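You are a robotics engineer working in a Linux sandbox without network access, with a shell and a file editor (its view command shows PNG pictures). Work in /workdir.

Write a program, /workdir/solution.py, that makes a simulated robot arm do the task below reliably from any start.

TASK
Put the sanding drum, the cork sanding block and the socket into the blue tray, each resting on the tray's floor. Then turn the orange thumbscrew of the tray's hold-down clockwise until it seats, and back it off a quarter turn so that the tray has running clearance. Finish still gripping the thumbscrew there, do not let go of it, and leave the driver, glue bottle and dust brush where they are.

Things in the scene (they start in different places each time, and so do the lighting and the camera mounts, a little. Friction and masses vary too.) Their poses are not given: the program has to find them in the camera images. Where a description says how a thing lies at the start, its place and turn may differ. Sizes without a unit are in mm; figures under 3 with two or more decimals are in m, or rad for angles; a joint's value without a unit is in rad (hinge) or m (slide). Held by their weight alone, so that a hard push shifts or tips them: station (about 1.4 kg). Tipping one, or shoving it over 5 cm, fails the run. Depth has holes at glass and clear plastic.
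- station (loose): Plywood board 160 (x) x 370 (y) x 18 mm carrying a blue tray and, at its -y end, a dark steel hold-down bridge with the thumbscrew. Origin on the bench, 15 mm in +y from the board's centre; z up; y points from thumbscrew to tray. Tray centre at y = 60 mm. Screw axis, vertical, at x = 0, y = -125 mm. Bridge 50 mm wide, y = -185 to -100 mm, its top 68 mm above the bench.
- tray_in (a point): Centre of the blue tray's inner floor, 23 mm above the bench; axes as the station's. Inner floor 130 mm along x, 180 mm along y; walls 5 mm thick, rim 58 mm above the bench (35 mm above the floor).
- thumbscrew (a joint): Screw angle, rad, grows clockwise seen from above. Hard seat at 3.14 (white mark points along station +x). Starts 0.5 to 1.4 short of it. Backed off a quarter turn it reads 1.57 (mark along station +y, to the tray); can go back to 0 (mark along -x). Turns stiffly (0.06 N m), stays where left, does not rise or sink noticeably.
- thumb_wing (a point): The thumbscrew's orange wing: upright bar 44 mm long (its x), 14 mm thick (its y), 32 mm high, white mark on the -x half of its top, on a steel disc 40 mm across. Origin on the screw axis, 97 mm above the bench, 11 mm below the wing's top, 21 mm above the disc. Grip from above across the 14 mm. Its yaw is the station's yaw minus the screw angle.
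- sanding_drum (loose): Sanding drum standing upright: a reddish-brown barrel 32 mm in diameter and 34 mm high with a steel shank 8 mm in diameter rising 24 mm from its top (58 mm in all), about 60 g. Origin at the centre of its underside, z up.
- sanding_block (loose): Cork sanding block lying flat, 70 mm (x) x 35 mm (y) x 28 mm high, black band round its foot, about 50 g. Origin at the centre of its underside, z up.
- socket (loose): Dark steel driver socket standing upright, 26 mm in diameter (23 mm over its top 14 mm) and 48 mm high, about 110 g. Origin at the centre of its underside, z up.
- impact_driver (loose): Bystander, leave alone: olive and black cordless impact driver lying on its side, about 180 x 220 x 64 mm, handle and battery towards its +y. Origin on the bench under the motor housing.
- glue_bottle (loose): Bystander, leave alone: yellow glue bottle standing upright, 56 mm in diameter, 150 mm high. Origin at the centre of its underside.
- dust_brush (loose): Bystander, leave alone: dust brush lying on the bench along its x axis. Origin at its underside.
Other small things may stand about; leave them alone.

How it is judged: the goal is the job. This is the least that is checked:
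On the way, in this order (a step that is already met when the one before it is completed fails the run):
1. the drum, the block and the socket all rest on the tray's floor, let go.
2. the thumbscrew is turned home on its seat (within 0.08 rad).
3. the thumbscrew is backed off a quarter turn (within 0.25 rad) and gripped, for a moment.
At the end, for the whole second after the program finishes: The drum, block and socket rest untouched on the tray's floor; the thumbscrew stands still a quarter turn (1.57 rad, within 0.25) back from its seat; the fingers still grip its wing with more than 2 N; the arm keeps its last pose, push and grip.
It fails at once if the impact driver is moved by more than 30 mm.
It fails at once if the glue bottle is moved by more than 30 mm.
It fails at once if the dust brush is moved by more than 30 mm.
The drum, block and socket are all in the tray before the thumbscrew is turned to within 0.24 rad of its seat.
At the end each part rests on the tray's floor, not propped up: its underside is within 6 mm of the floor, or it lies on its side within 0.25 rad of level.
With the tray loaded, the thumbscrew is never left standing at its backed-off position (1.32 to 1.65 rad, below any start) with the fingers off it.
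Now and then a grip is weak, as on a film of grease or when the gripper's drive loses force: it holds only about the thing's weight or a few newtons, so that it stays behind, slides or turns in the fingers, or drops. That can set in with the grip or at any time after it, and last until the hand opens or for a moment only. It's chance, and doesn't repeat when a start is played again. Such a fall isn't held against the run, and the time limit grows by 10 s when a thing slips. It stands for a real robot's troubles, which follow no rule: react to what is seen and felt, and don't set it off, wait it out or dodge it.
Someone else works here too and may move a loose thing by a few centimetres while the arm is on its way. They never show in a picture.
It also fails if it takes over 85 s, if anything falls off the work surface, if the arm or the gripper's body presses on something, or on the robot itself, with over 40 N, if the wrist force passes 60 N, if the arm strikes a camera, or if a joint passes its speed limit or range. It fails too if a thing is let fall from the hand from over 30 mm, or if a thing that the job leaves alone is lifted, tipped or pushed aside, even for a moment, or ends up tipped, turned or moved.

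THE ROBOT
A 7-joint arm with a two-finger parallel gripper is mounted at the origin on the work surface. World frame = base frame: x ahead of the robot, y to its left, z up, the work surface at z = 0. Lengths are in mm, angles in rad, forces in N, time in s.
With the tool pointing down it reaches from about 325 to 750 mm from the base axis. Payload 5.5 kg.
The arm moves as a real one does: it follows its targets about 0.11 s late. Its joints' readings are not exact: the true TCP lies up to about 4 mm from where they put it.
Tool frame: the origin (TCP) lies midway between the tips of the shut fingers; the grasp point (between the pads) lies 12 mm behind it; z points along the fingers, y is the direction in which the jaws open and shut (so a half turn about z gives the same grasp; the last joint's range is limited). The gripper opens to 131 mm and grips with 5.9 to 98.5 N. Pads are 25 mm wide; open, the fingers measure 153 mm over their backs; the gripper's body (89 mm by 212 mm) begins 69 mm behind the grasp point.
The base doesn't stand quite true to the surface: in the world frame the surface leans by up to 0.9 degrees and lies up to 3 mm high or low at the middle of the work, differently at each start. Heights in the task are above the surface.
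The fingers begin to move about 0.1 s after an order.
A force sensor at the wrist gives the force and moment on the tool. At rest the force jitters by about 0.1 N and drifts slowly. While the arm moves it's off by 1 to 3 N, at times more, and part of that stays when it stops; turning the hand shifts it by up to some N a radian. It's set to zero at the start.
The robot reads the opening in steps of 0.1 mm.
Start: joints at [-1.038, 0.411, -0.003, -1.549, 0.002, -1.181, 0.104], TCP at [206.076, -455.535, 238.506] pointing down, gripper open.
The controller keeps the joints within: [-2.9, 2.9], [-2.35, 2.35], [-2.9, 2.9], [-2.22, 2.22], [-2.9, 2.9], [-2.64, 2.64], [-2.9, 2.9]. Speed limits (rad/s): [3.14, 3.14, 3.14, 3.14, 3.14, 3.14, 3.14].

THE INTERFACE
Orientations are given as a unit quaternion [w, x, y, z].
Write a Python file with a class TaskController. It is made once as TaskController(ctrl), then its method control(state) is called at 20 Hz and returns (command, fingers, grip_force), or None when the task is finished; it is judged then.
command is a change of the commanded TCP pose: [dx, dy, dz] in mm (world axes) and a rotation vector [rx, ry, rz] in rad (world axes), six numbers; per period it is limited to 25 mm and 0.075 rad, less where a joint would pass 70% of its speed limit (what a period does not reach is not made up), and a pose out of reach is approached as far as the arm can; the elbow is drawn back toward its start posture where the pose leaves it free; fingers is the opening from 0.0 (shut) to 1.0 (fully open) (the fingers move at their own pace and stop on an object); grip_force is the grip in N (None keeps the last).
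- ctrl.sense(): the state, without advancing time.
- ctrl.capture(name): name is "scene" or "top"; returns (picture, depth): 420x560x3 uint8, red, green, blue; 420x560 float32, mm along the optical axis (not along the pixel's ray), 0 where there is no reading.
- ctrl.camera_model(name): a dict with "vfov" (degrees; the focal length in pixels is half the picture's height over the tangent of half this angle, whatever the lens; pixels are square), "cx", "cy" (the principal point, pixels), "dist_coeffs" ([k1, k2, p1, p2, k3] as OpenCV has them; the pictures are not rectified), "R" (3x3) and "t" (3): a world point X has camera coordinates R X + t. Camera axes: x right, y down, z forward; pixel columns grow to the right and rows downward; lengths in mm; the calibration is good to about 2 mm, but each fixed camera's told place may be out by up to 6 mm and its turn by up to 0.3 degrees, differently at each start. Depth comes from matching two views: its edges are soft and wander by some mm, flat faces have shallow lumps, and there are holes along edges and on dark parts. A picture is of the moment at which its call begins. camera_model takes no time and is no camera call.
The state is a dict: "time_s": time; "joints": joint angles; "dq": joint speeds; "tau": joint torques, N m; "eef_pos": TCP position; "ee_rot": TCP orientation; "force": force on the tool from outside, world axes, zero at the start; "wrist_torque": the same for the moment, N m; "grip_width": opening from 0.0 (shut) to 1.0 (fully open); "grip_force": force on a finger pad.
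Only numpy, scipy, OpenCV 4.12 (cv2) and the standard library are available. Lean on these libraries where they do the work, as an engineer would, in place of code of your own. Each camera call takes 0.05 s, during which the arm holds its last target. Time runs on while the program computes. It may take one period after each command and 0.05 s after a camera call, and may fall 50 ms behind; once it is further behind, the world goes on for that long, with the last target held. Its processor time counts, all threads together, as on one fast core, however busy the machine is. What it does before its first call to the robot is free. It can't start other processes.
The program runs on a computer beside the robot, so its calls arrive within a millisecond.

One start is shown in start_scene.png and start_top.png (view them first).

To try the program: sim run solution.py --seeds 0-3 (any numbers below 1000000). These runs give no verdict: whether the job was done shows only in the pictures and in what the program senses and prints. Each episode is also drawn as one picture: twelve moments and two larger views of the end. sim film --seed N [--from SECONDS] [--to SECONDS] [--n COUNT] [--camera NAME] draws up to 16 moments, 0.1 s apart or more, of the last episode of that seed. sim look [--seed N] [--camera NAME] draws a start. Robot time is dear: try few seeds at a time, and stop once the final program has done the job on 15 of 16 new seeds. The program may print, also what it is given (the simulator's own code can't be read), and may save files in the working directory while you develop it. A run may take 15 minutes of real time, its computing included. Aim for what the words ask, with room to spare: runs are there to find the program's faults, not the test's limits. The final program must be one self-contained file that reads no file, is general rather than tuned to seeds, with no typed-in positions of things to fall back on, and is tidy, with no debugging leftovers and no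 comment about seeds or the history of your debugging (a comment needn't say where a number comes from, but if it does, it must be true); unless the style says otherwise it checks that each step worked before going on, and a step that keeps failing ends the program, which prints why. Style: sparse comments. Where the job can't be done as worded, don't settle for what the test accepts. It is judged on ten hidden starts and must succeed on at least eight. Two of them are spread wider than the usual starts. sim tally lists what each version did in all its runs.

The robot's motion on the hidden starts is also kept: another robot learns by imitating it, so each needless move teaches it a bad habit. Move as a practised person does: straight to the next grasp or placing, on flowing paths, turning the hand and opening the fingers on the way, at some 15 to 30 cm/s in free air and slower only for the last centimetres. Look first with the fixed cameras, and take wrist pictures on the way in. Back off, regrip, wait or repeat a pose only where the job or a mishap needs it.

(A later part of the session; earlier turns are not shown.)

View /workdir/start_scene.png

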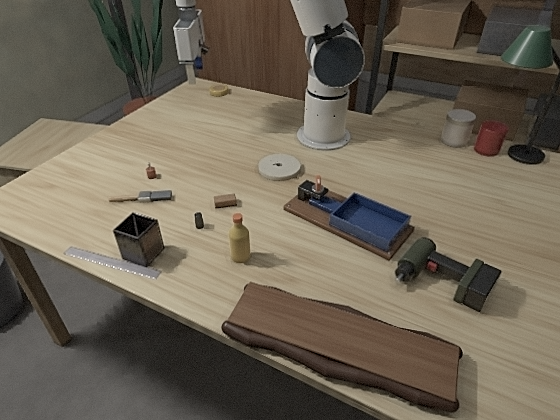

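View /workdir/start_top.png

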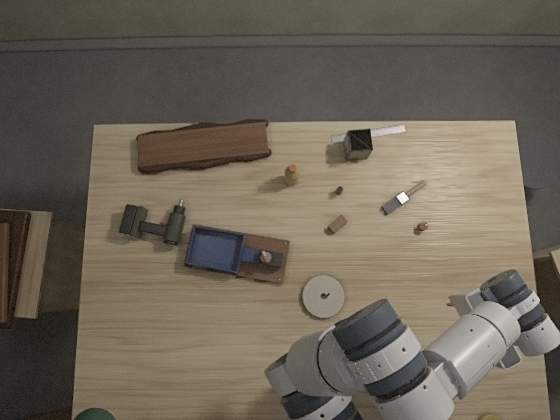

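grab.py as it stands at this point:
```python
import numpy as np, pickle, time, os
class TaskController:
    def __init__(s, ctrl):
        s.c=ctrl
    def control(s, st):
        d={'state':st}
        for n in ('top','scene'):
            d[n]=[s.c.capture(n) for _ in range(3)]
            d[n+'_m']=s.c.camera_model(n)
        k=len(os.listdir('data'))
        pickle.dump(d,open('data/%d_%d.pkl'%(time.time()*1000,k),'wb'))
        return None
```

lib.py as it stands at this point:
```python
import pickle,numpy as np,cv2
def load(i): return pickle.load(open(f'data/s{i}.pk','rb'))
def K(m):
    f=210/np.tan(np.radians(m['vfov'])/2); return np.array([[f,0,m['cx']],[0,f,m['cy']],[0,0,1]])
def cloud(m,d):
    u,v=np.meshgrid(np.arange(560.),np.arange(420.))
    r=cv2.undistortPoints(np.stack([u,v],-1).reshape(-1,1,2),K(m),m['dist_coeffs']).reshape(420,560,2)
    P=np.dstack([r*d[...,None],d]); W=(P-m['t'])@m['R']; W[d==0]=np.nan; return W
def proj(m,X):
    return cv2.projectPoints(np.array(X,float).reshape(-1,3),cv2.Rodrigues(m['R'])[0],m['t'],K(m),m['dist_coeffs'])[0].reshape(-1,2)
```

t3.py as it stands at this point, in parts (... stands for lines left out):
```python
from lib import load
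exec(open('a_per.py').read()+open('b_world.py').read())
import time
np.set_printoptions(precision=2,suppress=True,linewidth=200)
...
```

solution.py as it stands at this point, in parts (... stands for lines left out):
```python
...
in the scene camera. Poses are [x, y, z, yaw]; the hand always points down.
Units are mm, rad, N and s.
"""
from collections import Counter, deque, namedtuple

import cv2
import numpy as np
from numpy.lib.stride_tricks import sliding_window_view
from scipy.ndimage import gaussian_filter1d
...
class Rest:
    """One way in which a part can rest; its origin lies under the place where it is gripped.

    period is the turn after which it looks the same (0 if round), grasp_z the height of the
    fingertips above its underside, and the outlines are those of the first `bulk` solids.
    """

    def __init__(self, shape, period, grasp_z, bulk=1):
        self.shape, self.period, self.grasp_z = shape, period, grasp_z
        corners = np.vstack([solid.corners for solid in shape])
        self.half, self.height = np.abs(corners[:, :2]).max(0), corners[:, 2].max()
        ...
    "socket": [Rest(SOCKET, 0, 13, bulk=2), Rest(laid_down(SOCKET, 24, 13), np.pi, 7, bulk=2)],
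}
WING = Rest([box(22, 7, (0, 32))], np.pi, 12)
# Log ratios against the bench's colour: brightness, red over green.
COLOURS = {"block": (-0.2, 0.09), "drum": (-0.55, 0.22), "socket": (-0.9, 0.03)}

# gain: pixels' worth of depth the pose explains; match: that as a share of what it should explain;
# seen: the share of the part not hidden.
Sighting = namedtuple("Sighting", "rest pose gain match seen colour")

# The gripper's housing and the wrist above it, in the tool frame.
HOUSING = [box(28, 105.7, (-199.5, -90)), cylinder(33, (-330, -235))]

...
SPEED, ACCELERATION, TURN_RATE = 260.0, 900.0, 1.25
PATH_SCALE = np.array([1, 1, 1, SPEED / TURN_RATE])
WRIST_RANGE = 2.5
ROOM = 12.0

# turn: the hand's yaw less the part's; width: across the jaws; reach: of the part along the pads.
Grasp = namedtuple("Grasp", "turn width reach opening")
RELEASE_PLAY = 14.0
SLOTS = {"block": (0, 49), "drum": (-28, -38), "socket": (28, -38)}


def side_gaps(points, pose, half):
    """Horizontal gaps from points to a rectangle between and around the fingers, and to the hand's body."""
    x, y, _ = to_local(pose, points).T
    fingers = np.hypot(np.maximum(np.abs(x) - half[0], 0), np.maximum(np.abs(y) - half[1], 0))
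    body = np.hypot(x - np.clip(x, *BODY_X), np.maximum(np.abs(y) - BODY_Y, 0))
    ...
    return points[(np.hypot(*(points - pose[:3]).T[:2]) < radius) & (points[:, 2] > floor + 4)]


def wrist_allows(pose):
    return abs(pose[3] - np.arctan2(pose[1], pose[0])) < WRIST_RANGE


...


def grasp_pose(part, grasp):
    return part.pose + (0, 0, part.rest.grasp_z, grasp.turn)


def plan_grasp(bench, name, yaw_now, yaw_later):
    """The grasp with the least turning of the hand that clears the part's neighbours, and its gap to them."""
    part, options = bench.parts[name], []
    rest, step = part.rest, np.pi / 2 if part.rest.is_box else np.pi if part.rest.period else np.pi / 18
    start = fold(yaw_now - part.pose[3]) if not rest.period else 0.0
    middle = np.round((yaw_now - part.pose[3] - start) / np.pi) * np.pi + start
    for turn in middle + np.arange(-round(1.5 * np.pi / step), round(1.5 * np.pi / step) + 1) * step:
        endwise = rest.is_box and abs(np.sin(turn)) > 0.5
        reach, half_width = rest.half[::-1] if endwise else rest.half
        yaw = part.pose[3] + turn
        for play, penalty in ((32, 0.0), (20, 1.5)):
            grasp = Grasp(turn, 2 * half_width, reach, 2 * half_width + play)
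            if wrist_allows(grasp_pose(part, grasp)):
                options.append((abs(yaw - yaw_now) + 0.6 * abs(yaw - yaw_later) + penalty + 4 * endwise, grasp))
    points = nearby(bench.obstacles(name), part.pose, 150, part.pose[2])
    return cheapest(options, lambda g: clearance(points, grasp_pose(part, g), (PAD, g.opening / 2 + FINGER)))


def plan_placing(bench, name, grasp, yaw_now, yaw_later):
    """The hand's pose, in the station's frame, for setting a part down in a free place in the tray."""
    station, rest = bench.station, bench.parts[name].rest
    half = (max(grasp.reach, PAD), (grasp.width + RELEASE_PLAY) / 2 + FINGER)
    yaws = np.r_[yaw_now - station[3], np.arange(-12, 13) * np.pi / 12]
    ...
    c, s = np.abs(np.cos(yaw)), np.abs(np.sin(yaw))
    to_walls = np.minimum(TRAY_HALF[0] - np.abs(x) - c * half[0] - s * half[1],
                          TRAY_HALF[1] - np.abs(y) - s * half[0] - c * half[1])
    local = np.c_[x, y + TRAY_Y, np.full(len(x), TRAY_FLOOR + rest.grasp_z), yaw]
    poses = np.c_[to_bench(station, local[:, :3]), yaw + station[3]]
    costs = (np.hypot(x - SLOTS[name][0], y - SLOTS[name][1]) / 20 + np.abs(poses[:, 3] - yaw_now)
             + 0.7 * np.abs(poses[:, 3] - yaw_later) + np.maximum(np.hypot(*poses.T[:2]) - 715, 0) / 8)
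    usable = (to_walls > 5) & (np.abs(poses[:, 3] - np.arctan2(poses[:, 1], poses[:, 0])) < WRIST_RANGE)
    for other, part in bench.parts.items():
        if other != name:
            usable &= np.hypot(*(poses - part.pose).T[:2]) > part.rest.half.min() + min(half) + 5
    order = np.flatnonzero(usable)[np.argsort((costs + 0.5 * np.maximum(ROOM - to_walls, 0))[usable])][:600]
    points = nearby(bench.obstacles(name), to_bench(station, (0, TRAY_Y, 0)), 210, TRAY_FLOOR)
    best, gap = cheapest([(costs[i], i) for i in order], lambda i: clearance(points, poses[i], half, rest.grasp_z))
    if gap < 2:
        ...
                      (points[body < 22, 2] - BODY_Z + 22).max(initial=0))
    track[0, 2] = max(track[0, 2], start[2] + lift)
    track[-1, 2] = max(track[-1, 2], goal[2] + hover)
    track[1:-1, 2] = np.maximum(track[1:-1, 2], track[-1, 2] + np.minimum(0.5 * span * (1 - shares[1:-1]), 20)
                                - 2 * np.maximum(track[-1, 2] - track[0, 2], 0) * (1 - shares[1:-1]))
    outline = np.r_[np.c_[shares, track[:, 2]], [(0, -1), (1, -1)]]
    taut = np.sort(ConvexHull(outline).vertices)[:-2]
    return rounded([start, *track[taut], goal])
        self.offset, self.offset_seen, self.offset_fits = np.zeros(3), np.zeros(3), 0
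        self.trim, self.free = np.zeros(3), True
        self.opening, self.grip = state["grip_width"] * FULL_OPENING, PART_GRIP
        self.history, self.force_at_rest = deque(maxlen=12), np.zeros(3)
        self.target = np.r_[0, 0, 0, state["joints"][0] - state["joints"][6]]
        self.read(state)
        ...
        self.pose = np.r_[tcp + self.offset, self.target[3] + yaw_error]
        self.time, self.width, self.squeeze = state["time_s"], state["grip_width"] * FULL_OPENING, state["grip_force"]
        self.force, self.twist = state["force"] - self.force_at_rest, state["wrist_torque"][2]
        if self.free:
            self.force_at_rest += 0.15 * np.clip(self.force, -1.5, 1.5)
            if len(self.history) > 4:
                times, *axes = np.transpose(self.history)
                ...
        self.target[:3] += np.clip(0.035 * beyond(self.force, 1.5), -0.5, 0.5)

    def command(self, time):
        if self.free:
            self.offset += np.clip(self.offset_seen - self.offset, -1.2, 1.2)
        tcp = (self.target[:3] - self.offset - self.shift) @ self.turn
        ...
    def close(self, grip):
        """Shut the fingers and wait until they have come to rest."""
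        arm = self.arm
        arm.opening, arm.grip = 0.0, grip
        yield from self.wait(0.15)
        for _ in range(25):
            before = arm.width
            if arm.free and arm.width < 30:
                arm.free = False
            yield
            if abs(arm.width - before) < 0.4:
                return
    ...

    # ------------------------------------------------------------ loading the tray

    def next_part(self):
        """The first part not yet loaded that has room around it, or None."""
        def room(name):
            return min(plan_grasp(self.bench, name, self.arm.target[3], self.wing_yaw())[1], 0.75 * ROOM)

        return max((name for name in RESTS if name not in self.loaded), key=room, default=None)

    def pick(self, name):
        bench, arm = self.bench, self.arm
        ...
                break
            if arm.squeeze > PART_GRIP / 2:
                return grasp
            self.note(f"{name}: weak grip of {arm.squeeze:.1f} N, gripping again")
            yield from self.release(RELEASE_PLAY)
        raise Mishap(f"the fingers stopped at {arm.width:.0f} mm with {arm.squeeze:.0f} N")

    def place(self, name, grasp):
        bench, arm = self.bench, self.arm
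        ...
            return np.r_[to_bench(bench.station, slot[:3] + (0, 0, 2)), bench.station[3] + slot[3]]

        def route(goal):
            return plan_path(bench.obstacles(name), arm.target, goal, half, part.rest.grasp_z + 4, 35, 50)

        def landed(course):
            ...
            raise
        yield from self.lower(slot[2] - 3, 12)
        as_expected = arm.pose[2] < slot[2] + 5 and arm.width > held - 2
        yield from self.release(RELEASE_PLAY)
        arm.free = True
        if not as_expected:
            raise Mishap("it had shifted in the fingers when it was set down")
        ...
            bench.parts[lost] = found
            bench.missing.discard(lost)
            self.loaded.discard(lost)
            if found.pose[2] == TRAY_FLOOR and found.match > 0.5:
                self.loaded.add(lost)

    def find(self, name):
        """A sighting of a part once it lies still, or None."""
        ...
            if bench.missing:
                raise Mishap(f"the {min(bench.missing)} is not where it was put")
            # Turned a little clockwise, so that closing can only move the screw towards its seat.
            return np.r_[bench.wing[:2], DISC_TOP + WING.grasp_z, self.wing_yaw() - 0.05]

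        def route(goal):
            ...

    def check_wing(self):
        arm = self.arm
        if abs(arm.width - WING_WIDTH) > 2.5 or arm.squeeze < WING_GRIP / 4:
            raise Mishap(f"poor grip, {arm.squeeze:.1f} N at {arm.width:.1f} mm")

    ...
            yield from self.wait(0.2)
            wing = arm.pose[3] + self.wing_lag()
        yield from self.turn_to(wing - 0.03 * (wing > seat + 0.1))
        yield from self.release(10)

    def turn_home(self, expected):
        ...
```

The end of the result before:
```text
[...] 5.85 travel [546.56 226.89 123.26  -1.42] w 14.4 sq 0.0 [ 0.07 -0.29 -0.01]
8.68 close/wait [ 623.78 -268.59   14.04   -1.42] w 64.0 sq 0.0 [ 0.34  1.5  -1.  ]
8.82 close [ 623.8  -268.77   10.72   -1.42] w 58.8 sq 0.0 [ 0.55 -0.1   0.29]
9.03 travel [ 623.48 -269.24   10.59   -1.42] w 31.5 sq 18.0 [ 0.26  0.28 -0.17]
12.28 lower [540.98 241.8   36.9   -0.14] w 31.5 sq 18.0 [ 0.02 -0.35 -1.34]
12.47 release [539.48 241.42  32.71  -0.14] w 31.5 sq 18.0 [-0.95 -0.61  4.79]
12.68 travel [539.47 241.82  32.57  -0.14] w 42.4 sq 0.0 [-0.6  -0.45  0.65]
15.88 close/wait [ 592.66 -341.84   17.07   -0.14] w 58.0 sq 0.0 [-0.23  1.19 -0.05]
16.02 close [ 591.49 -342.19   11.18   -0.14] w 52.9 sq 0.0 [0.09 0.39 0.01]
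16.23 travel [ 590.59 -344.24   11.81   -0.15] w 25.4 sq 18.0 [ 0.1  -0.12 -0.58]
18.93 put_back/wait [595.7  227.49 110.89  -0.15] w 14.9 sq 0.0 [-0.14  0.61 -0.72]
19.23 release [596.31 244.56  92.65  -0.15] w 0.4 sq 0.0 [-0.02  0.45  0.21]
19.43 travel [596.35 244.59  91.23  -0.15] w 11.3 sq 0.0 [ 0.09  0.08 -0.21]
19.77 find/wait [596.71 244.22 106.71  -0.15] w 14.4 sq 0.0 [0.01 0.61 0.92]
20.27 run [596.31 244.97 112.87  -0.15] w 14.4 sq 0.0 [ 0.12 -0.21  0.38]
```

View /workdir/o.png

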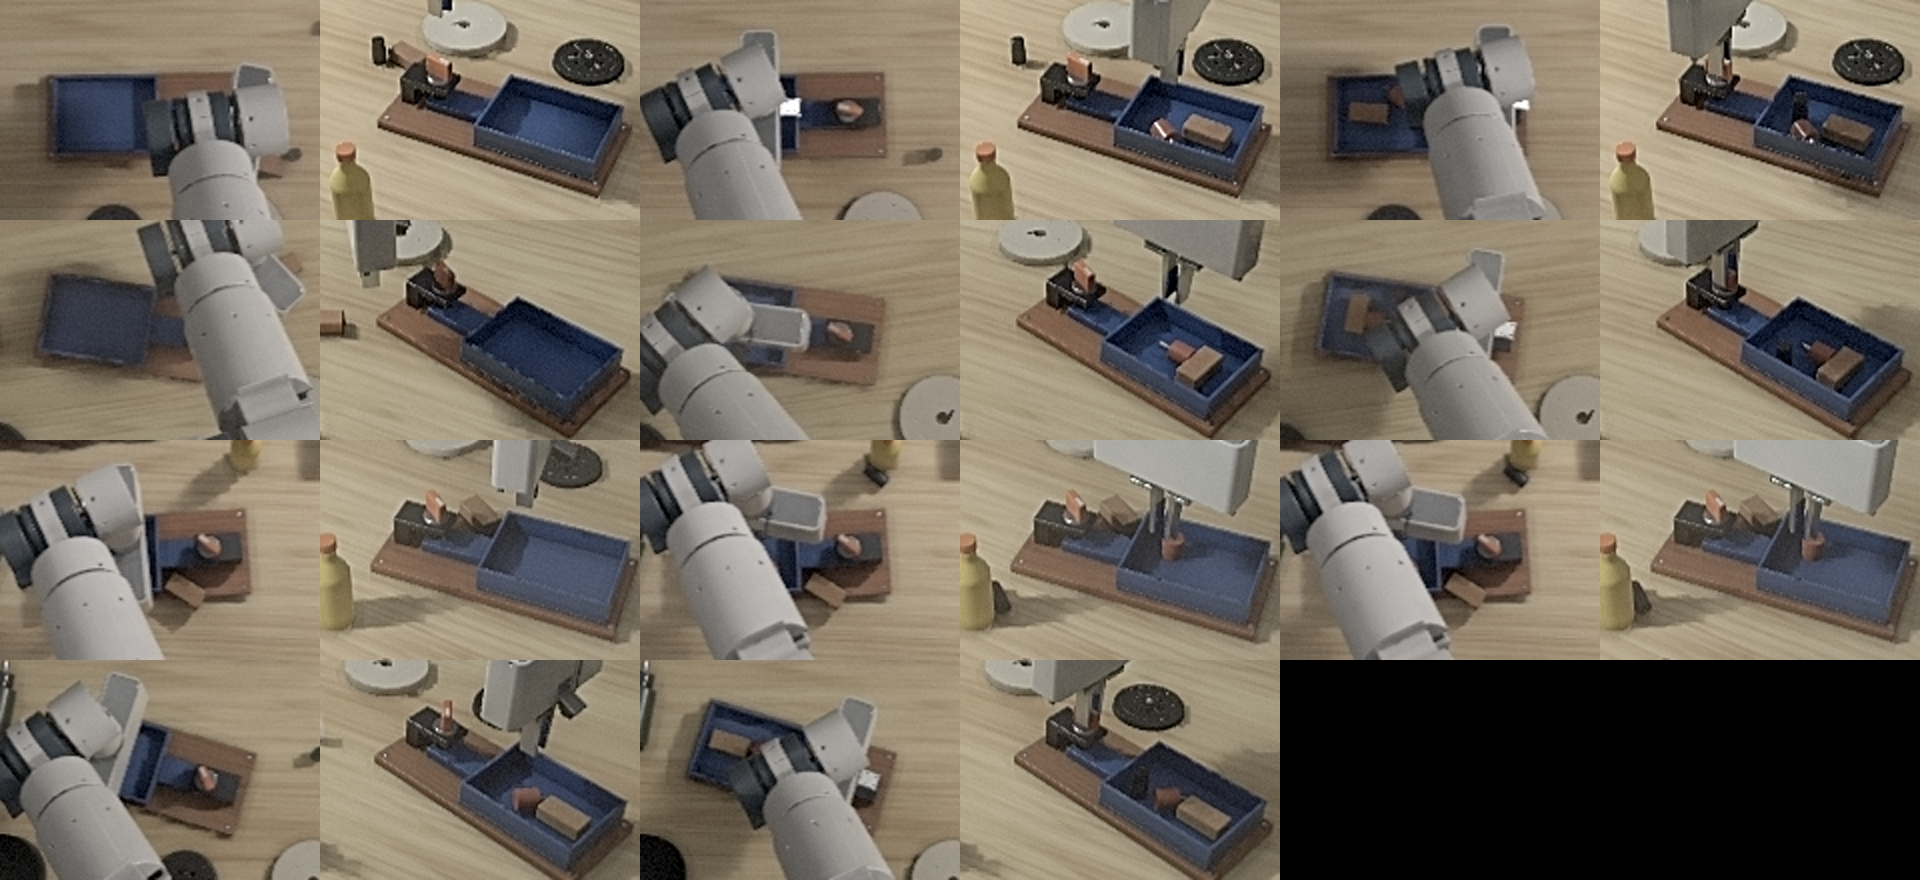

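```bash
cd /workdir; python3 - <<'E'
def rep(s,a,b):
    assert a in s,a
    return s.replace(a,b)
s=open('a_per.py').read()
s=rep(s,'''grasp_z the height of the
    fingertips above its underside, and the outlines are those of the first `bulk` solids.''','''grasp_zs are usable heights of
    the fingertips above its underside, best first, and the first `bulk` solids give its outline.''')
s=rep(s,"period, grasp_z, bulk=1","period, grasp_zs, bulk=1");s=rep(s,"self.grasp_z = shape, period, grasp_z","self.grasp_zs = shape, period, grasp_zs")
a=s.index("RESTS = {");b=s.index("# Log ratios")
s=s[:a]+'''RESTS = {
    "block": [Rest([box(35, 17.5, (0, 28))], np.pi, (10, 17)), Rest([box(35, 14, (0, 35))], np.pi, (12, 23)),
              Rest([box(17.5, 14, (0, 70))], np.pi, (25, 50))],
    "drum": [Rest(DRUM, 0, (11, 22)), Rest(laid_down(DRUM, 17, 16), 2 * np.pi, (8, 12))],
    "socket": [Rest(SOCKET, 0, (13, 24), bulk=2), Rest(laid_down(SOCKET, 24, 13), np.pi, (7, 10), bulk=2)],
}
WING = Rest([box(22, 7, (0, 32))], np.pi, (12,))
'''+s[b:]
open('a_per.py','w').write(s)

s=open('b_world.py').read()
s=rep(s,'''# turn: the hand's yaw less the part's; width: across the jaws; reach: of the part along the pads.
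Grasp = namedtuple("Grasp", "turn width reach opening")
RELEASE_PLAY = 14.0
SLOTS = {"block": (0, 49), "drum": (-28, -38), "socket": (28, -38)}''','''RELEASE_PLAY = 14.0
# Preferred places, from the tray's centre.
SLOTS = {"block": (0, 49), "drum": (-28, -38), "socket": (28, -38)}

# turn: the hand's yaw less the part's; z: the fingertips above its underside; width: across the
# jaws; reach: of the part along the pads.
Grasp = namedtuple("Grasp", "turn z width reach opening")''').replace("ROOM = 12.0\n\n","ROOM = 12.0\n")
s=rep(s,"part.rest.grasp_z, grasp.turn","grasp.z, grasp.turn")
a=s.index("    part, options = bench.parts[name], []");b=s.index("    points = nearby(bench.obstacles(name), part.pose")
s=s[:a]+'''    part, options = bench.parts[name], []
    rest = part.rest
    if rest.period:
        step = np.pi / 2 if rest.is_box else np.pi
        yaws = part.pose[3] + step * (np.round((yaw_now - part.pose[3]) / step) + np.arange(-3, 4))
    else:
        yaws = yaw_now + np.arange(-20, 21) * np.pi / 18
    for yaw in yaws[wrist_allows(*part.pose[:2], yaws)]:
        turn = yaw - part.pose[3]
        endwise = rest.is_box and abs(np.sin(turn)) > 0.5
        reach, half_width = rest.half[::-1] if endwise else rest.half
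        cost = abs(yaw - yaw_now) + 0.6 * abs(yaw - yaw_later) + 4 * endwise
        for (raised, z), (narrowed, play) in product(enumerate(rest.grasp_zs), enumerate((32, 22, 14))):
            grasp = Grasp(turn, z, 2 * half_width, reach, 2 * half_width + play)
            options.append((cost + 2.5 * raised + 2 * narrowed, grasp))
'''+s[b:]
s=rep(s,'''def wrist_allows(pose):
    return abs(pose[3] - np.arctan2(pose[1], pose[0])) < WRIST_RANGE''','''def wrist_allows(x, y, yaw):
    return np.abs(yaw - np.arctan2(y, x)) < WRIST_RANGE''')
s=rep(s,"(np.abs(poses[:, 3] - np.arctan2(poses[:, 1], poses[:, 0])) < WRIST_RANGE)","wrist_allows(*poses.T[[0, 1, 3]])")
s=rep(s,"station, rest = bench.station, bench.parts[name].rest","station = bench.station").replace("rest.grasp_z)","grasp.z)")
a=s.index("    track[1:-1, 2] = np.maximum");b=s.index("    outline = np.r_")
s=s[:a]+'''    arch = track[0, 2] + shares * (track[-1, 2] - track[0, 2]) + min(0.1 * span, 20) * np.sin(np.pi * shares)
    track[:, 2] = np.maximum(track[:, 2], arch)
'''+s[b:]
open('b_world.py','w').write(s)
s=open('a_per.py').read(); s=rep(s,"namedtuple\n\nimport cv2","namedtuple\nfrom itertools import product\n\nimport cv2"); open('a_per.py','w').write(s)

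s=open('c_task.py').read()
s=rep(s,"part.rest.grasp_z + 4","grasp.z + 4");s=rep(s,"WING.grasp_z,","WING.grasp_zs[0],")
s=rep(s,'''gripping again")
            yield from self.release(RELEASE_PLAY)''','''gripping again")
            yield from self.release(grasp.opening - arm.width)''')
s=rep(s,'''        yield from self.release(RELEASE_PLAY)
        arm.free = True
        if arm.target[2] < 110:''','''        if arm.opening == 0:
            yield from self.release(RELEASE_PLAY)
        arm.free = True
        if arm.target[2] < 110:''')
s=rep(s,'''            if found.pose[2] == TRAY_FLOOR and found.match > 0.5:
                self.loaded.add(lost)
''','''            if found.pose[2] == TRAY_FLOOR and found.match > (0.5 if self.room_around(lost) > 2 else 0.3):
                self.loaded.add(lost)
''')
s=rep(s,'''    def next_part(self):
        """The first part not yet loaded that has room around it, or None."""
        def room(name):
            return min(plan_grasp(self.bench, name, self.arm.target[3], self.wing_yaw())[1], 0.75 * ROOM)

        return max((name for name in RESTS if name not in self.loaded), key=room, default=None)
''','''    def room_around(self, name):
        return plan_grasp(self.bench, name, self.arm.target[3], self.wing_yaw())[1]

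    def next_part(self):
        """The first part not yet loaded that has room around it, or None."""
        left = [name for name in RESTS if name not in self.loaded]
        return max(left, key=lambda name: min(self.room_around(name), 0.75 * ROOM), default=None)
''')
s=rep(s,"arm.squeeze < WING_GRIP / 4:","max(arm.squeezes) < WING_GRIP / 4:")
s=rep(s,"self.history, self.force_at_rest = deque(maxlen=12), np.zeros(3)","self.history, self.squeezes, self.force_at_rest = deque(maxlen=12), deque(maxlen=2), np.zeros(3)")
s=rep(s,"        if self.free:\n            self.force_at_rest","        self.squeezes.append(self.squeeze)\n        if self.free:\n            self.force_at_rest")
s=rep(s,"yield from self.release(10)","yield from self.release(WING_OPENING - arm.width)")
s=rep(s,'''            if arm.free and arm.width < 30:
                arm.free = False
''','')
s=rep(s,'''        arm.opening, arm.grip = 0.0, grip
''','''        arm.opening, arm.grip, arm.free = 0.0, grip, False
''')
open('c_task.py','w').write(s)
E
cat a_per.py b_world.py c_task.py > solution.py
mkdir -p old; mv data/*.pk old/; sed -i 's/range(3)\]/range(2)]/; s/data\/%d_%d.pkl.%(time.time()\*1000,k)/data\/%d_%d.pkl'"'"'%(time.time()*1000,os.getpid())/' grab.py; sim run grab.py --seeds 100-131 | tail -1; mv old/*.pk data/;  i=16; for f in $(ls data/*.pkl); do mv $f data/s$i.pk; i=$((i+1)); done
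cat > t3.py <<'E'
from lib import load
exec(open('solution.py').read())
import time
np.set_printoptions(precision=2,suppress=True,linewidth=200)
class C:
    def __init__(s,d): s.d=d;s.k=0
    def camera_model(s,n): return s.d[n+'_m']
    def capture(s,n): return s.d[n][s.k]
    def sense(s): return s.d['state']
T=[]
for i in range(48):
    c=C(load(i))
    try: b=Bench(c)
    except Failure as e: print(i,e); continue
    cam=b.cameras['top']; u,w=cam.project([570,-20,0])[0].astype(int)
    im=cv2.resize(c.d['top'][0][0][w-65:w+65,u-135:u+135,::-1],None,fx=1.75,fy=1.75,interpolation=cv2.INTER_CUBIC)
    def dr(o,p,col): cv2.polylines(im,[cv2.convexHull(((cam.project(to_bench(p,o))-[u-135.5,w-65.5])*1.75).astype(np.int32))],True,col)
    dr(WING.outlines[1],b.wing,(0,255,0)); dr(STATION_OUTLINES[2],b.station,(0,255,0))
    for nm,col in zip(RESTS,((0,255,0),(0,0,255),(255,0,0))): dr(b.parts[nm].rest.outlines[0]*1.4,b.parts[nm].pose,col)
    T.append(im); yaw=-1.1;msg=''
    c.k=1; v=b.look('top'); w2=v.snap(WING.outlines,b.screw(),np.linspace(.3,1.6,27)); v=b.look('scene')
    for nm in RESTS: b.track(v,nm)
    for nm in RESTS:
        p=b.parts[nm];t1=time.process_time(); g,gap=plan_grasp(b,nm,yaw,b.wing[3]); gp=grasp_pose(p,g)
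        l=plan_placing(b,nm,g,gp[3],b.wing[3]); pp=np.r_[to_bench(b.station,l[:3]),l[3]+b.station[3]];t3=time.process_time()
        pg=clearance(b.obstacles(nm),pp,(max(g.reach,PAD),g.width/2+20),g.z)
        msg+=' |%s%s gap %.0f/%.0f op%.0f z%d %.1f>%.1f r%.0f/%.0f %.0fms'%(nm[0],'H'*bool(b.is_hidden(nm)),gap,pg,g.opening,g.z,gp[3],pp[3],np.hypot(*gp[:2]),np.hypot(*pp[:2]),1e3*(t3-t1))
        b.parts[nm]=p._replace(pose=np.r_[pp[:2],23,pp[3]-g.turn]); yaw=pp[3]
    print(i,'yaw %.2f short %.2f %.2f'%(b.station[3],b.wing[3]-b.station[3],w2[3]-b.wing[3]),b.missing or '',msg)
cv2.imwrite('o.png',np.vstack([np.hstack(T[16+r*4:20+r*4]) for r in range(8)]))
E
export OMP_NUM_THREADS=1 OPENBLAS_NUM_THREADS=1; python3 t3.py
```

View /workdir/o.png

```text
32 run
0 yaw -0.33 short 0.85 0.00   |b gap 69/0 op67 z10 -1.0>-0.3 r518/588 2ms |d gap 12/0 op64 z11 0.5>0.5 r701/531 2ms |s gap 95/0 op58 z13 0.5>-0.3 r560/565 4ms
1 yaw 0.32 short 1.00 0.00   |b gap 58/0 op67 z10 0.3>0.3 r649/682 2ms |d gap 95/0 op64 z11 0.3>0.3 r513/643 2ms |s gap 68/0 op58 z13 0.3>0.3 r668/699 2ms
2 yaw 0.06 short 0.80 0.00   |b gap 23/0 op67 z10 -0.5>0.1 r541/626 2ms |d gap 81/0 op64 z11 0.1>0.1 r678/572 2ms |s gap 34/0 op58 z13 0.1>0.1 r436/625 2ms
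3 yaw -0.28 short 1.35 0.00   |b gap 95/0 op67 z10 -0.5>-0.3 r631/708 2ms |d gap 14/0 op64 z11 -0.3>-0.3 r625/641 2ms |s gap 78/0 op58 z13 -0.3>-0.3 r472/686 2ms
4 yaw -0.28 short 1.25 0.00   |b gap 32/0 op67 z10 -0.3>-0.3 r681/671 2ms |d gap 81/0 op64 z11 -0.3>-0.3 r510/613 2ms |s gap 19/0 op58 z13 -0.3>-0.3 r639/663 2ms
5 yaw 0.21 short 1.05 0.00   |b gap 95/0 op67 z10 -0.9>0.2 r543/716 2ms |dH gap 66/0 op64 z11 0.2>0.2 r653/676 2ms |s gap 73/0 op58 z13 0.2>0.2 r577/715 2ms
6 yaw -0.19 short 0.95 0.00   |b gap 95/0 op67 z10 -1.4>-1.8 r625/696 3ms |d gap 95/0 op64 z11 -1.8>-0.2 r554/617 2ms |s gap 95/0 op58 z13 -0.2>-0.2 r527/659 2ms
7 yaw -0.08 short 1.05 0.00   |b gap 34/0 op67 z10 -1.0>-0.1 r619/601 2ms |dH gap 25/0 op64 z11 0.1>0.1 r707/544 2ms |s gap 14/0 op58 z13 0.1>0.1 r434/595 2ms
8 yaw -0.16 short 1.35 0.00   |b gap 54/0 op67 z10 -0.8>-0.2 r496/680 2ms |d gap 42/0 op64 z11 -0.2>-0.2 r594/612 2ms |s gap 25/0 op58 z13 -0.2>-0.2 r670/656 2ms
9 yaw 0.19 short 1.35 -0.05   |b gap 45/0 op67 z10 -0.1>0.2 r516/630 2ms |d gap 42/0 op64 z11 0.2>0.2 r430/600 2ms |s gap 95/0 op58 z13 0.2>0.2 r629/656 2ms
10 yaw -0.32 short 0.95 0.00   |b gap 72/0 op67 z10 -1.9>-1.9 r579/665 2ms |d gap 95/0 op64 z11 -1.9>-0.3 r583/572 2ms |s gap 53/0 op58 z13 -0.3>-0.3 r653/609 2ms
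11 yaw -0.23 short 1.25 -0.05   |b gap 39/0 op67 z10 0.2>0.2 r623/693 2ms |d gap 95/0 op64 z11 0.2>0.8 r478/643 3ms |s gap 28/0 op58 z13 0.8>-0.2 r694/683 5ms
12 yaw -0.24 short 1.30 0.05   |b gap 95/0 op67 z10 -0.9>-0.2 r615/645 2ms |d gap 90/0 op64 z11 -0.2>-0.2 r647/575 2ms |s gap 74/0 op58 z13 -0.2>-0.2 r469/617 1ms
13 yaw -0.17 short 1.25 -0.05   |b gap 14/0 op67 z10 -1.4>-1.5 r695/715 2ms |d gap 95/0 op64 z11 -1.5>-1.5 r551/662 2ms |s gap 81/0 op58 z13 -1.5>-0.4 r558/689 2ms
14 yaw -0.32 short 1.30 0.25   |b gap 40/0 op67 z10 0.1>0.1 r515/680 2ms |d gap 81/0 op64 z11 0.1>0.7 r616/616 4ms |s gap 95/0 op58 z13 0.7>-0.3 r488/649 6ms
15 yaw 0.26 short 0.60 0.00   |b gap 95/0 op67 z10 0.5>0.5 r591/613 2ms |dH gap 13/0 op64 z11 1.2>1.2 r694/596 2ms |s gap 33/0 op58 z13 1.2>0.3 r519/638 3ms
16 yaw 0.07 short 0.80 0.00   |b gap 39/0 op67 z10 -1.4>-1.5 r585/655 2ms |d gap 20/0 op64 z11 -1.5>0.1 r669/594 2ms |s gap 73/0 op58 z13 0.1>0.1 r484/646 2ms
17 yaw -0.31 short 1.35 0.00   |b gap 21/0 op67 z10 -0.1>-0.1 r545/640 3ms |d gap 16/0 op64 z11 -0.1>0.7 r673/589 4ms |s gap 95/0 op58 z13 0.7>-0.3 r569/629 5ms
18 yaw 0.25 short 0.85 0.00   |b gap 52/0 op67 z10 -0.8>0.3 r607/609 2ms |d gap 57/0 op64 z11 0.3>0.3 r479/569 2ms |s gap 95/0 op58 z13 0.3>0.3 r568/625 2ms
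19 yaw -0.13 short 1.00 0.05   |b gap 71/0 op67 z10 -1.0>-0.1 r577/585 2ms |d gap 51/0 op64 z11 -0.1>-0.1 r666/519 2ms |s gap 68/0 op58 z13 -0.1>-0.1 r429/564 2ms
20 yaw 0.00 short 0.90 0.00   |b gap 39/0 op67 z10 1.1>1.1 r472/573 2ms |d gap 95/0 op64 z11 1.1>1.1 r576/523 2ms |s gap 95/0 op58 z13 1.1>0.0 r574/559 5ms
21 yaw -0.02 short 1.40 0.00   |b gap 46/0 op67 z10 -0.6>-0.0 r525/698 2ms |d gap 24/0 op64 z11 -0.0>-0.0 r550/642 2ms |s gap 91/0 op58 z13 -0.0>-0.0 r507/694 2ms
22 yaw -0.25 short 0.70 0.00   |b gap 25/0 op67 z10 0.9>1.3 r633/639 2ms |d gap 40/0 op64 z11 1.3>1.3 r582/581 3ms |s gap 72/0 op58 z13 1.3>-0.3 r470/613 5ms
23 yaw 0.17 short 1.00 -0.05   |b gap 32/0 op67 z10 -1.8>-1.4 r613/610 2ms |d gap 38/0 op64 z11 -1.4>0.2 r511/573 2ms |s gap 95/0 op58 z13 0.2>0.2 r514/628 2ms
24 yaw -0.10 short 0.75 0.05   |b gap 50/0 op67 z10 -0.3>-0.3 r514/695 2ms |d gap 64/0 op64 z11 -0.3>-0.3 r413/643 2ms |s gap 95/0 op58 z13 -0.3>-0.3 r671/697 2ms
25 yaw 0.00 short 0.55 0.00   |b gap 80/0 op67 z10 0.2>0.2 r470/711 2ms |d gap 40/0 op64 z11 0.2>0.2 r714/660 7ms |s gap 39/0 op58 z13 0.2>0.2 r553/701 2ms
26 yaw 0.11 short 1.05 0.05   |b gap 18/0 op67 z10 -0.1>0.1 r535/661 2ms |d gap 95/0 op64 z11 0.1>0.1 r553/608 2ms |s gap 95/0 op58 z13 0.1>0.1 r579/661 2ms
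27 yaw -0.12 short 0.80 0.00   |b gap 79/0 op67 z10 -0.8>-0.1 r594/545 2ms |d gap 95/0 op64 z11 -0.1>-0.1 r498/484 2ms |s gap 74/0 op58 z13 -0.1>-0.1 r712/533 2ms
28 yaw -0.33 short 0.80 0.00   |b gap 39/0 op67 z10 -1.9>-1.9 r554/665 2ms |d gap 22/0 op64 z11 -0.9>-0.3 r722/588 2ms |s gap 77/0 op58 z13 -0.3>-0.3 r473/632 2ms
29 yaw 0.07 short 0.55 0.00   |b gap 22/0 op67 z10 0.8>0.6 r437/501 2ms |d gap 19/0 op64 z11 0.6>1.1 r639/455 5ms |s gap 35/0 op58 z13 1.1>0.1 r682/496 3ms
30 yaw 0.22 short 0.65 -0.05   |b gap 27/0 op67 z10 0.8>0.7 r641/633 2ms |d gap 14/0 op64 z11 1.1>1.3 r569/610 3ms |s gap 82/0 op58 z13 1.3>0.2 r523/652 3ms
31 yaw 0.13 short 0.55 0.00   |b gap 28/0 op67 z10 -1.7>-1.4 r446/631 2ms |d gap 59/0 op64 z11 -1.4>0.1 r596/595 3ms |s gap 95/0 op58 z13 0.1>0.1 r609/651 2ms
32 yaw -0.09 short 0.70 0.00   |b gap 53/0 op67 z10 0.4>0.4 r524/593 2ms |d gap 64/0 op64 z11 0.4>1.0 r602/536 5ms |s gap 95/0 op58 z13 1.0>-0.1 r536/574 4ms
33 yaw 0.32 short 0.50 0.00   |b gap 35/0 op67 z10 -1.5>-1.3 r606/540 2ms |d gap 85/0 op64 z11 -1.3>0.3 r604/505 2ms |s gap 95/0 op58 z13 0.3>0.3 r526/561 2ms
34 yaw -0.20 short 0.85 0.00   |b gap 86/0 op67 z10 -0.9>-0.2 r516/538 2ms |d gap 20/0 op64 z11 -0.2>-0.2 r652/477 2ms |s gap 28/0 op58 z13 -0.2>-0.2 r566/526 2ms
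35 yaw -0.24 short 0.75 0.00   |b gap 69/0 op67 z10 -0.2>-0.2 r665/624 2ms |d gap 20/0 op64 z11 -0.2>-0.2 r516/563 2ms |s gap 95/0 op58 z13 -0.2>-0.2 r493/613 2ms
36 yaw 0.06 short 1.15 0.00   |b gap 74/0 op67 z10 -1.1>-1.5 r706/590 2ms |d gap 95/0 op64 z11 -1.5>0.1 r572/517 2ms |s gap 71/0 op58 z13 0.1>0.1 r456/564 2ms
37 yaw 0.11 short 1.15 0.00   |b gap 19/0 op67 z10 -0.8>0.1 r582/647 2ms |d gap 60/0 op64 z11 0.1>0.1 r617/602 2ms |s gap 76/0 op58 z13 0.1>0.1 r492/657 2ms
38 yaw -0.23 short 0.85 0.00   |b gap 95/0 op67 z10 -0.8>-0.2 r665/652 2ms |d gap 95/0 op64 z11 -0.2>-0.2 r508/585 2ms |s gap 22/0 op58 z13 -0.2>-0.2 r564/630 2ms
39 yaw -0.20 short 0.60 0.00   |b gap 41/0 op67 z10 -0.9>-0.2 r650/589 2ms |d gap 95/0 op64 z11 -0.2>-0.2 r666/520 2ms |s gap 95/0 op58 z13 -0.2>-0.2 r572/562 2ms
40 yaw 0.17 short 0.60 0.00   |b gap 66/0 op67 z10 -1.5>-1.4 r496/632 2ms |d gap 15/0 op64 z11 -1.4>0.2 r639/589 2ms |sH gap 19/0 op58 z13 0.3>0.2 r705/645 2ms
41 yaw -0.22 short 0.90 0.00   |bH gap 67/0 op67 z10 0.9>0.9 r641/561 2ms |d gap 19/0 op64 z11 0.2>0.8 r479/501 4ms |s gap 65/0 op58 z13 0.8>-0.2 r538/542 5ms
42 yaw 0.34 short 1.25 -0.05   |b gap 39/0 op67 z10 -0.6>0.3 r496/497 2ms |d gap 13/0 op64 z11 0.5>0.5 r681/462 2ms |s gap 95/0 op58 z13 0.5>0.5 r470/518 2ms
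43 yaw 0.29 short 0.90 0.00   |b gap 95/0 op67 z10 -1.7>-1.3 r638/604 2ms |d gap 40/0 op64 z11 -1.3>0.3 r629/572 2ms |s gap 76/0 op58 z13 0.3>0.3 r496/628 2ms
44 yaw -0.06 short 1.15 0.05   |b gap 58/0 op67 z10 0.6>1.0 r616/676 2ms |d gap 77/0 op64 z11 1.0>1.0 r429/629 2ms |s gap 72/0 op58 z13 1.0>-0.1 r669/667 6ms
45 yaw 0.28 short 1.30 0.00   |b gap 95/0 op67 z10 -1.0>-1.3 r534/552 2ms |d gap 82/0 op64 z11 -1.3>0.3 r589/495 2ms |s gap 95/0 op58 z13 0.3>0.3 r672/549 2ms
46 yaw -0.06 short 1.15 0.00   |b gap 95/0 op67 z10 0.0>0.0 r444/525 2ms |d gap 70/0 op64 z11 0.0>0.0 r532/460 2ms |s gap 19/0 op58 z13 0.0>0.0 r679/507 2ms
47 yaw -0.25 short 0.70 0.00   |b gap 30/0 op67 z10 -0.2>-0.2 r671/632 2ms |d gap 38/0 op64 z11 -0.2>-0.2 r498/570 2ms |s gap 32/0 op58 z13 -0.2>-0.2 r627/618 2ms
```

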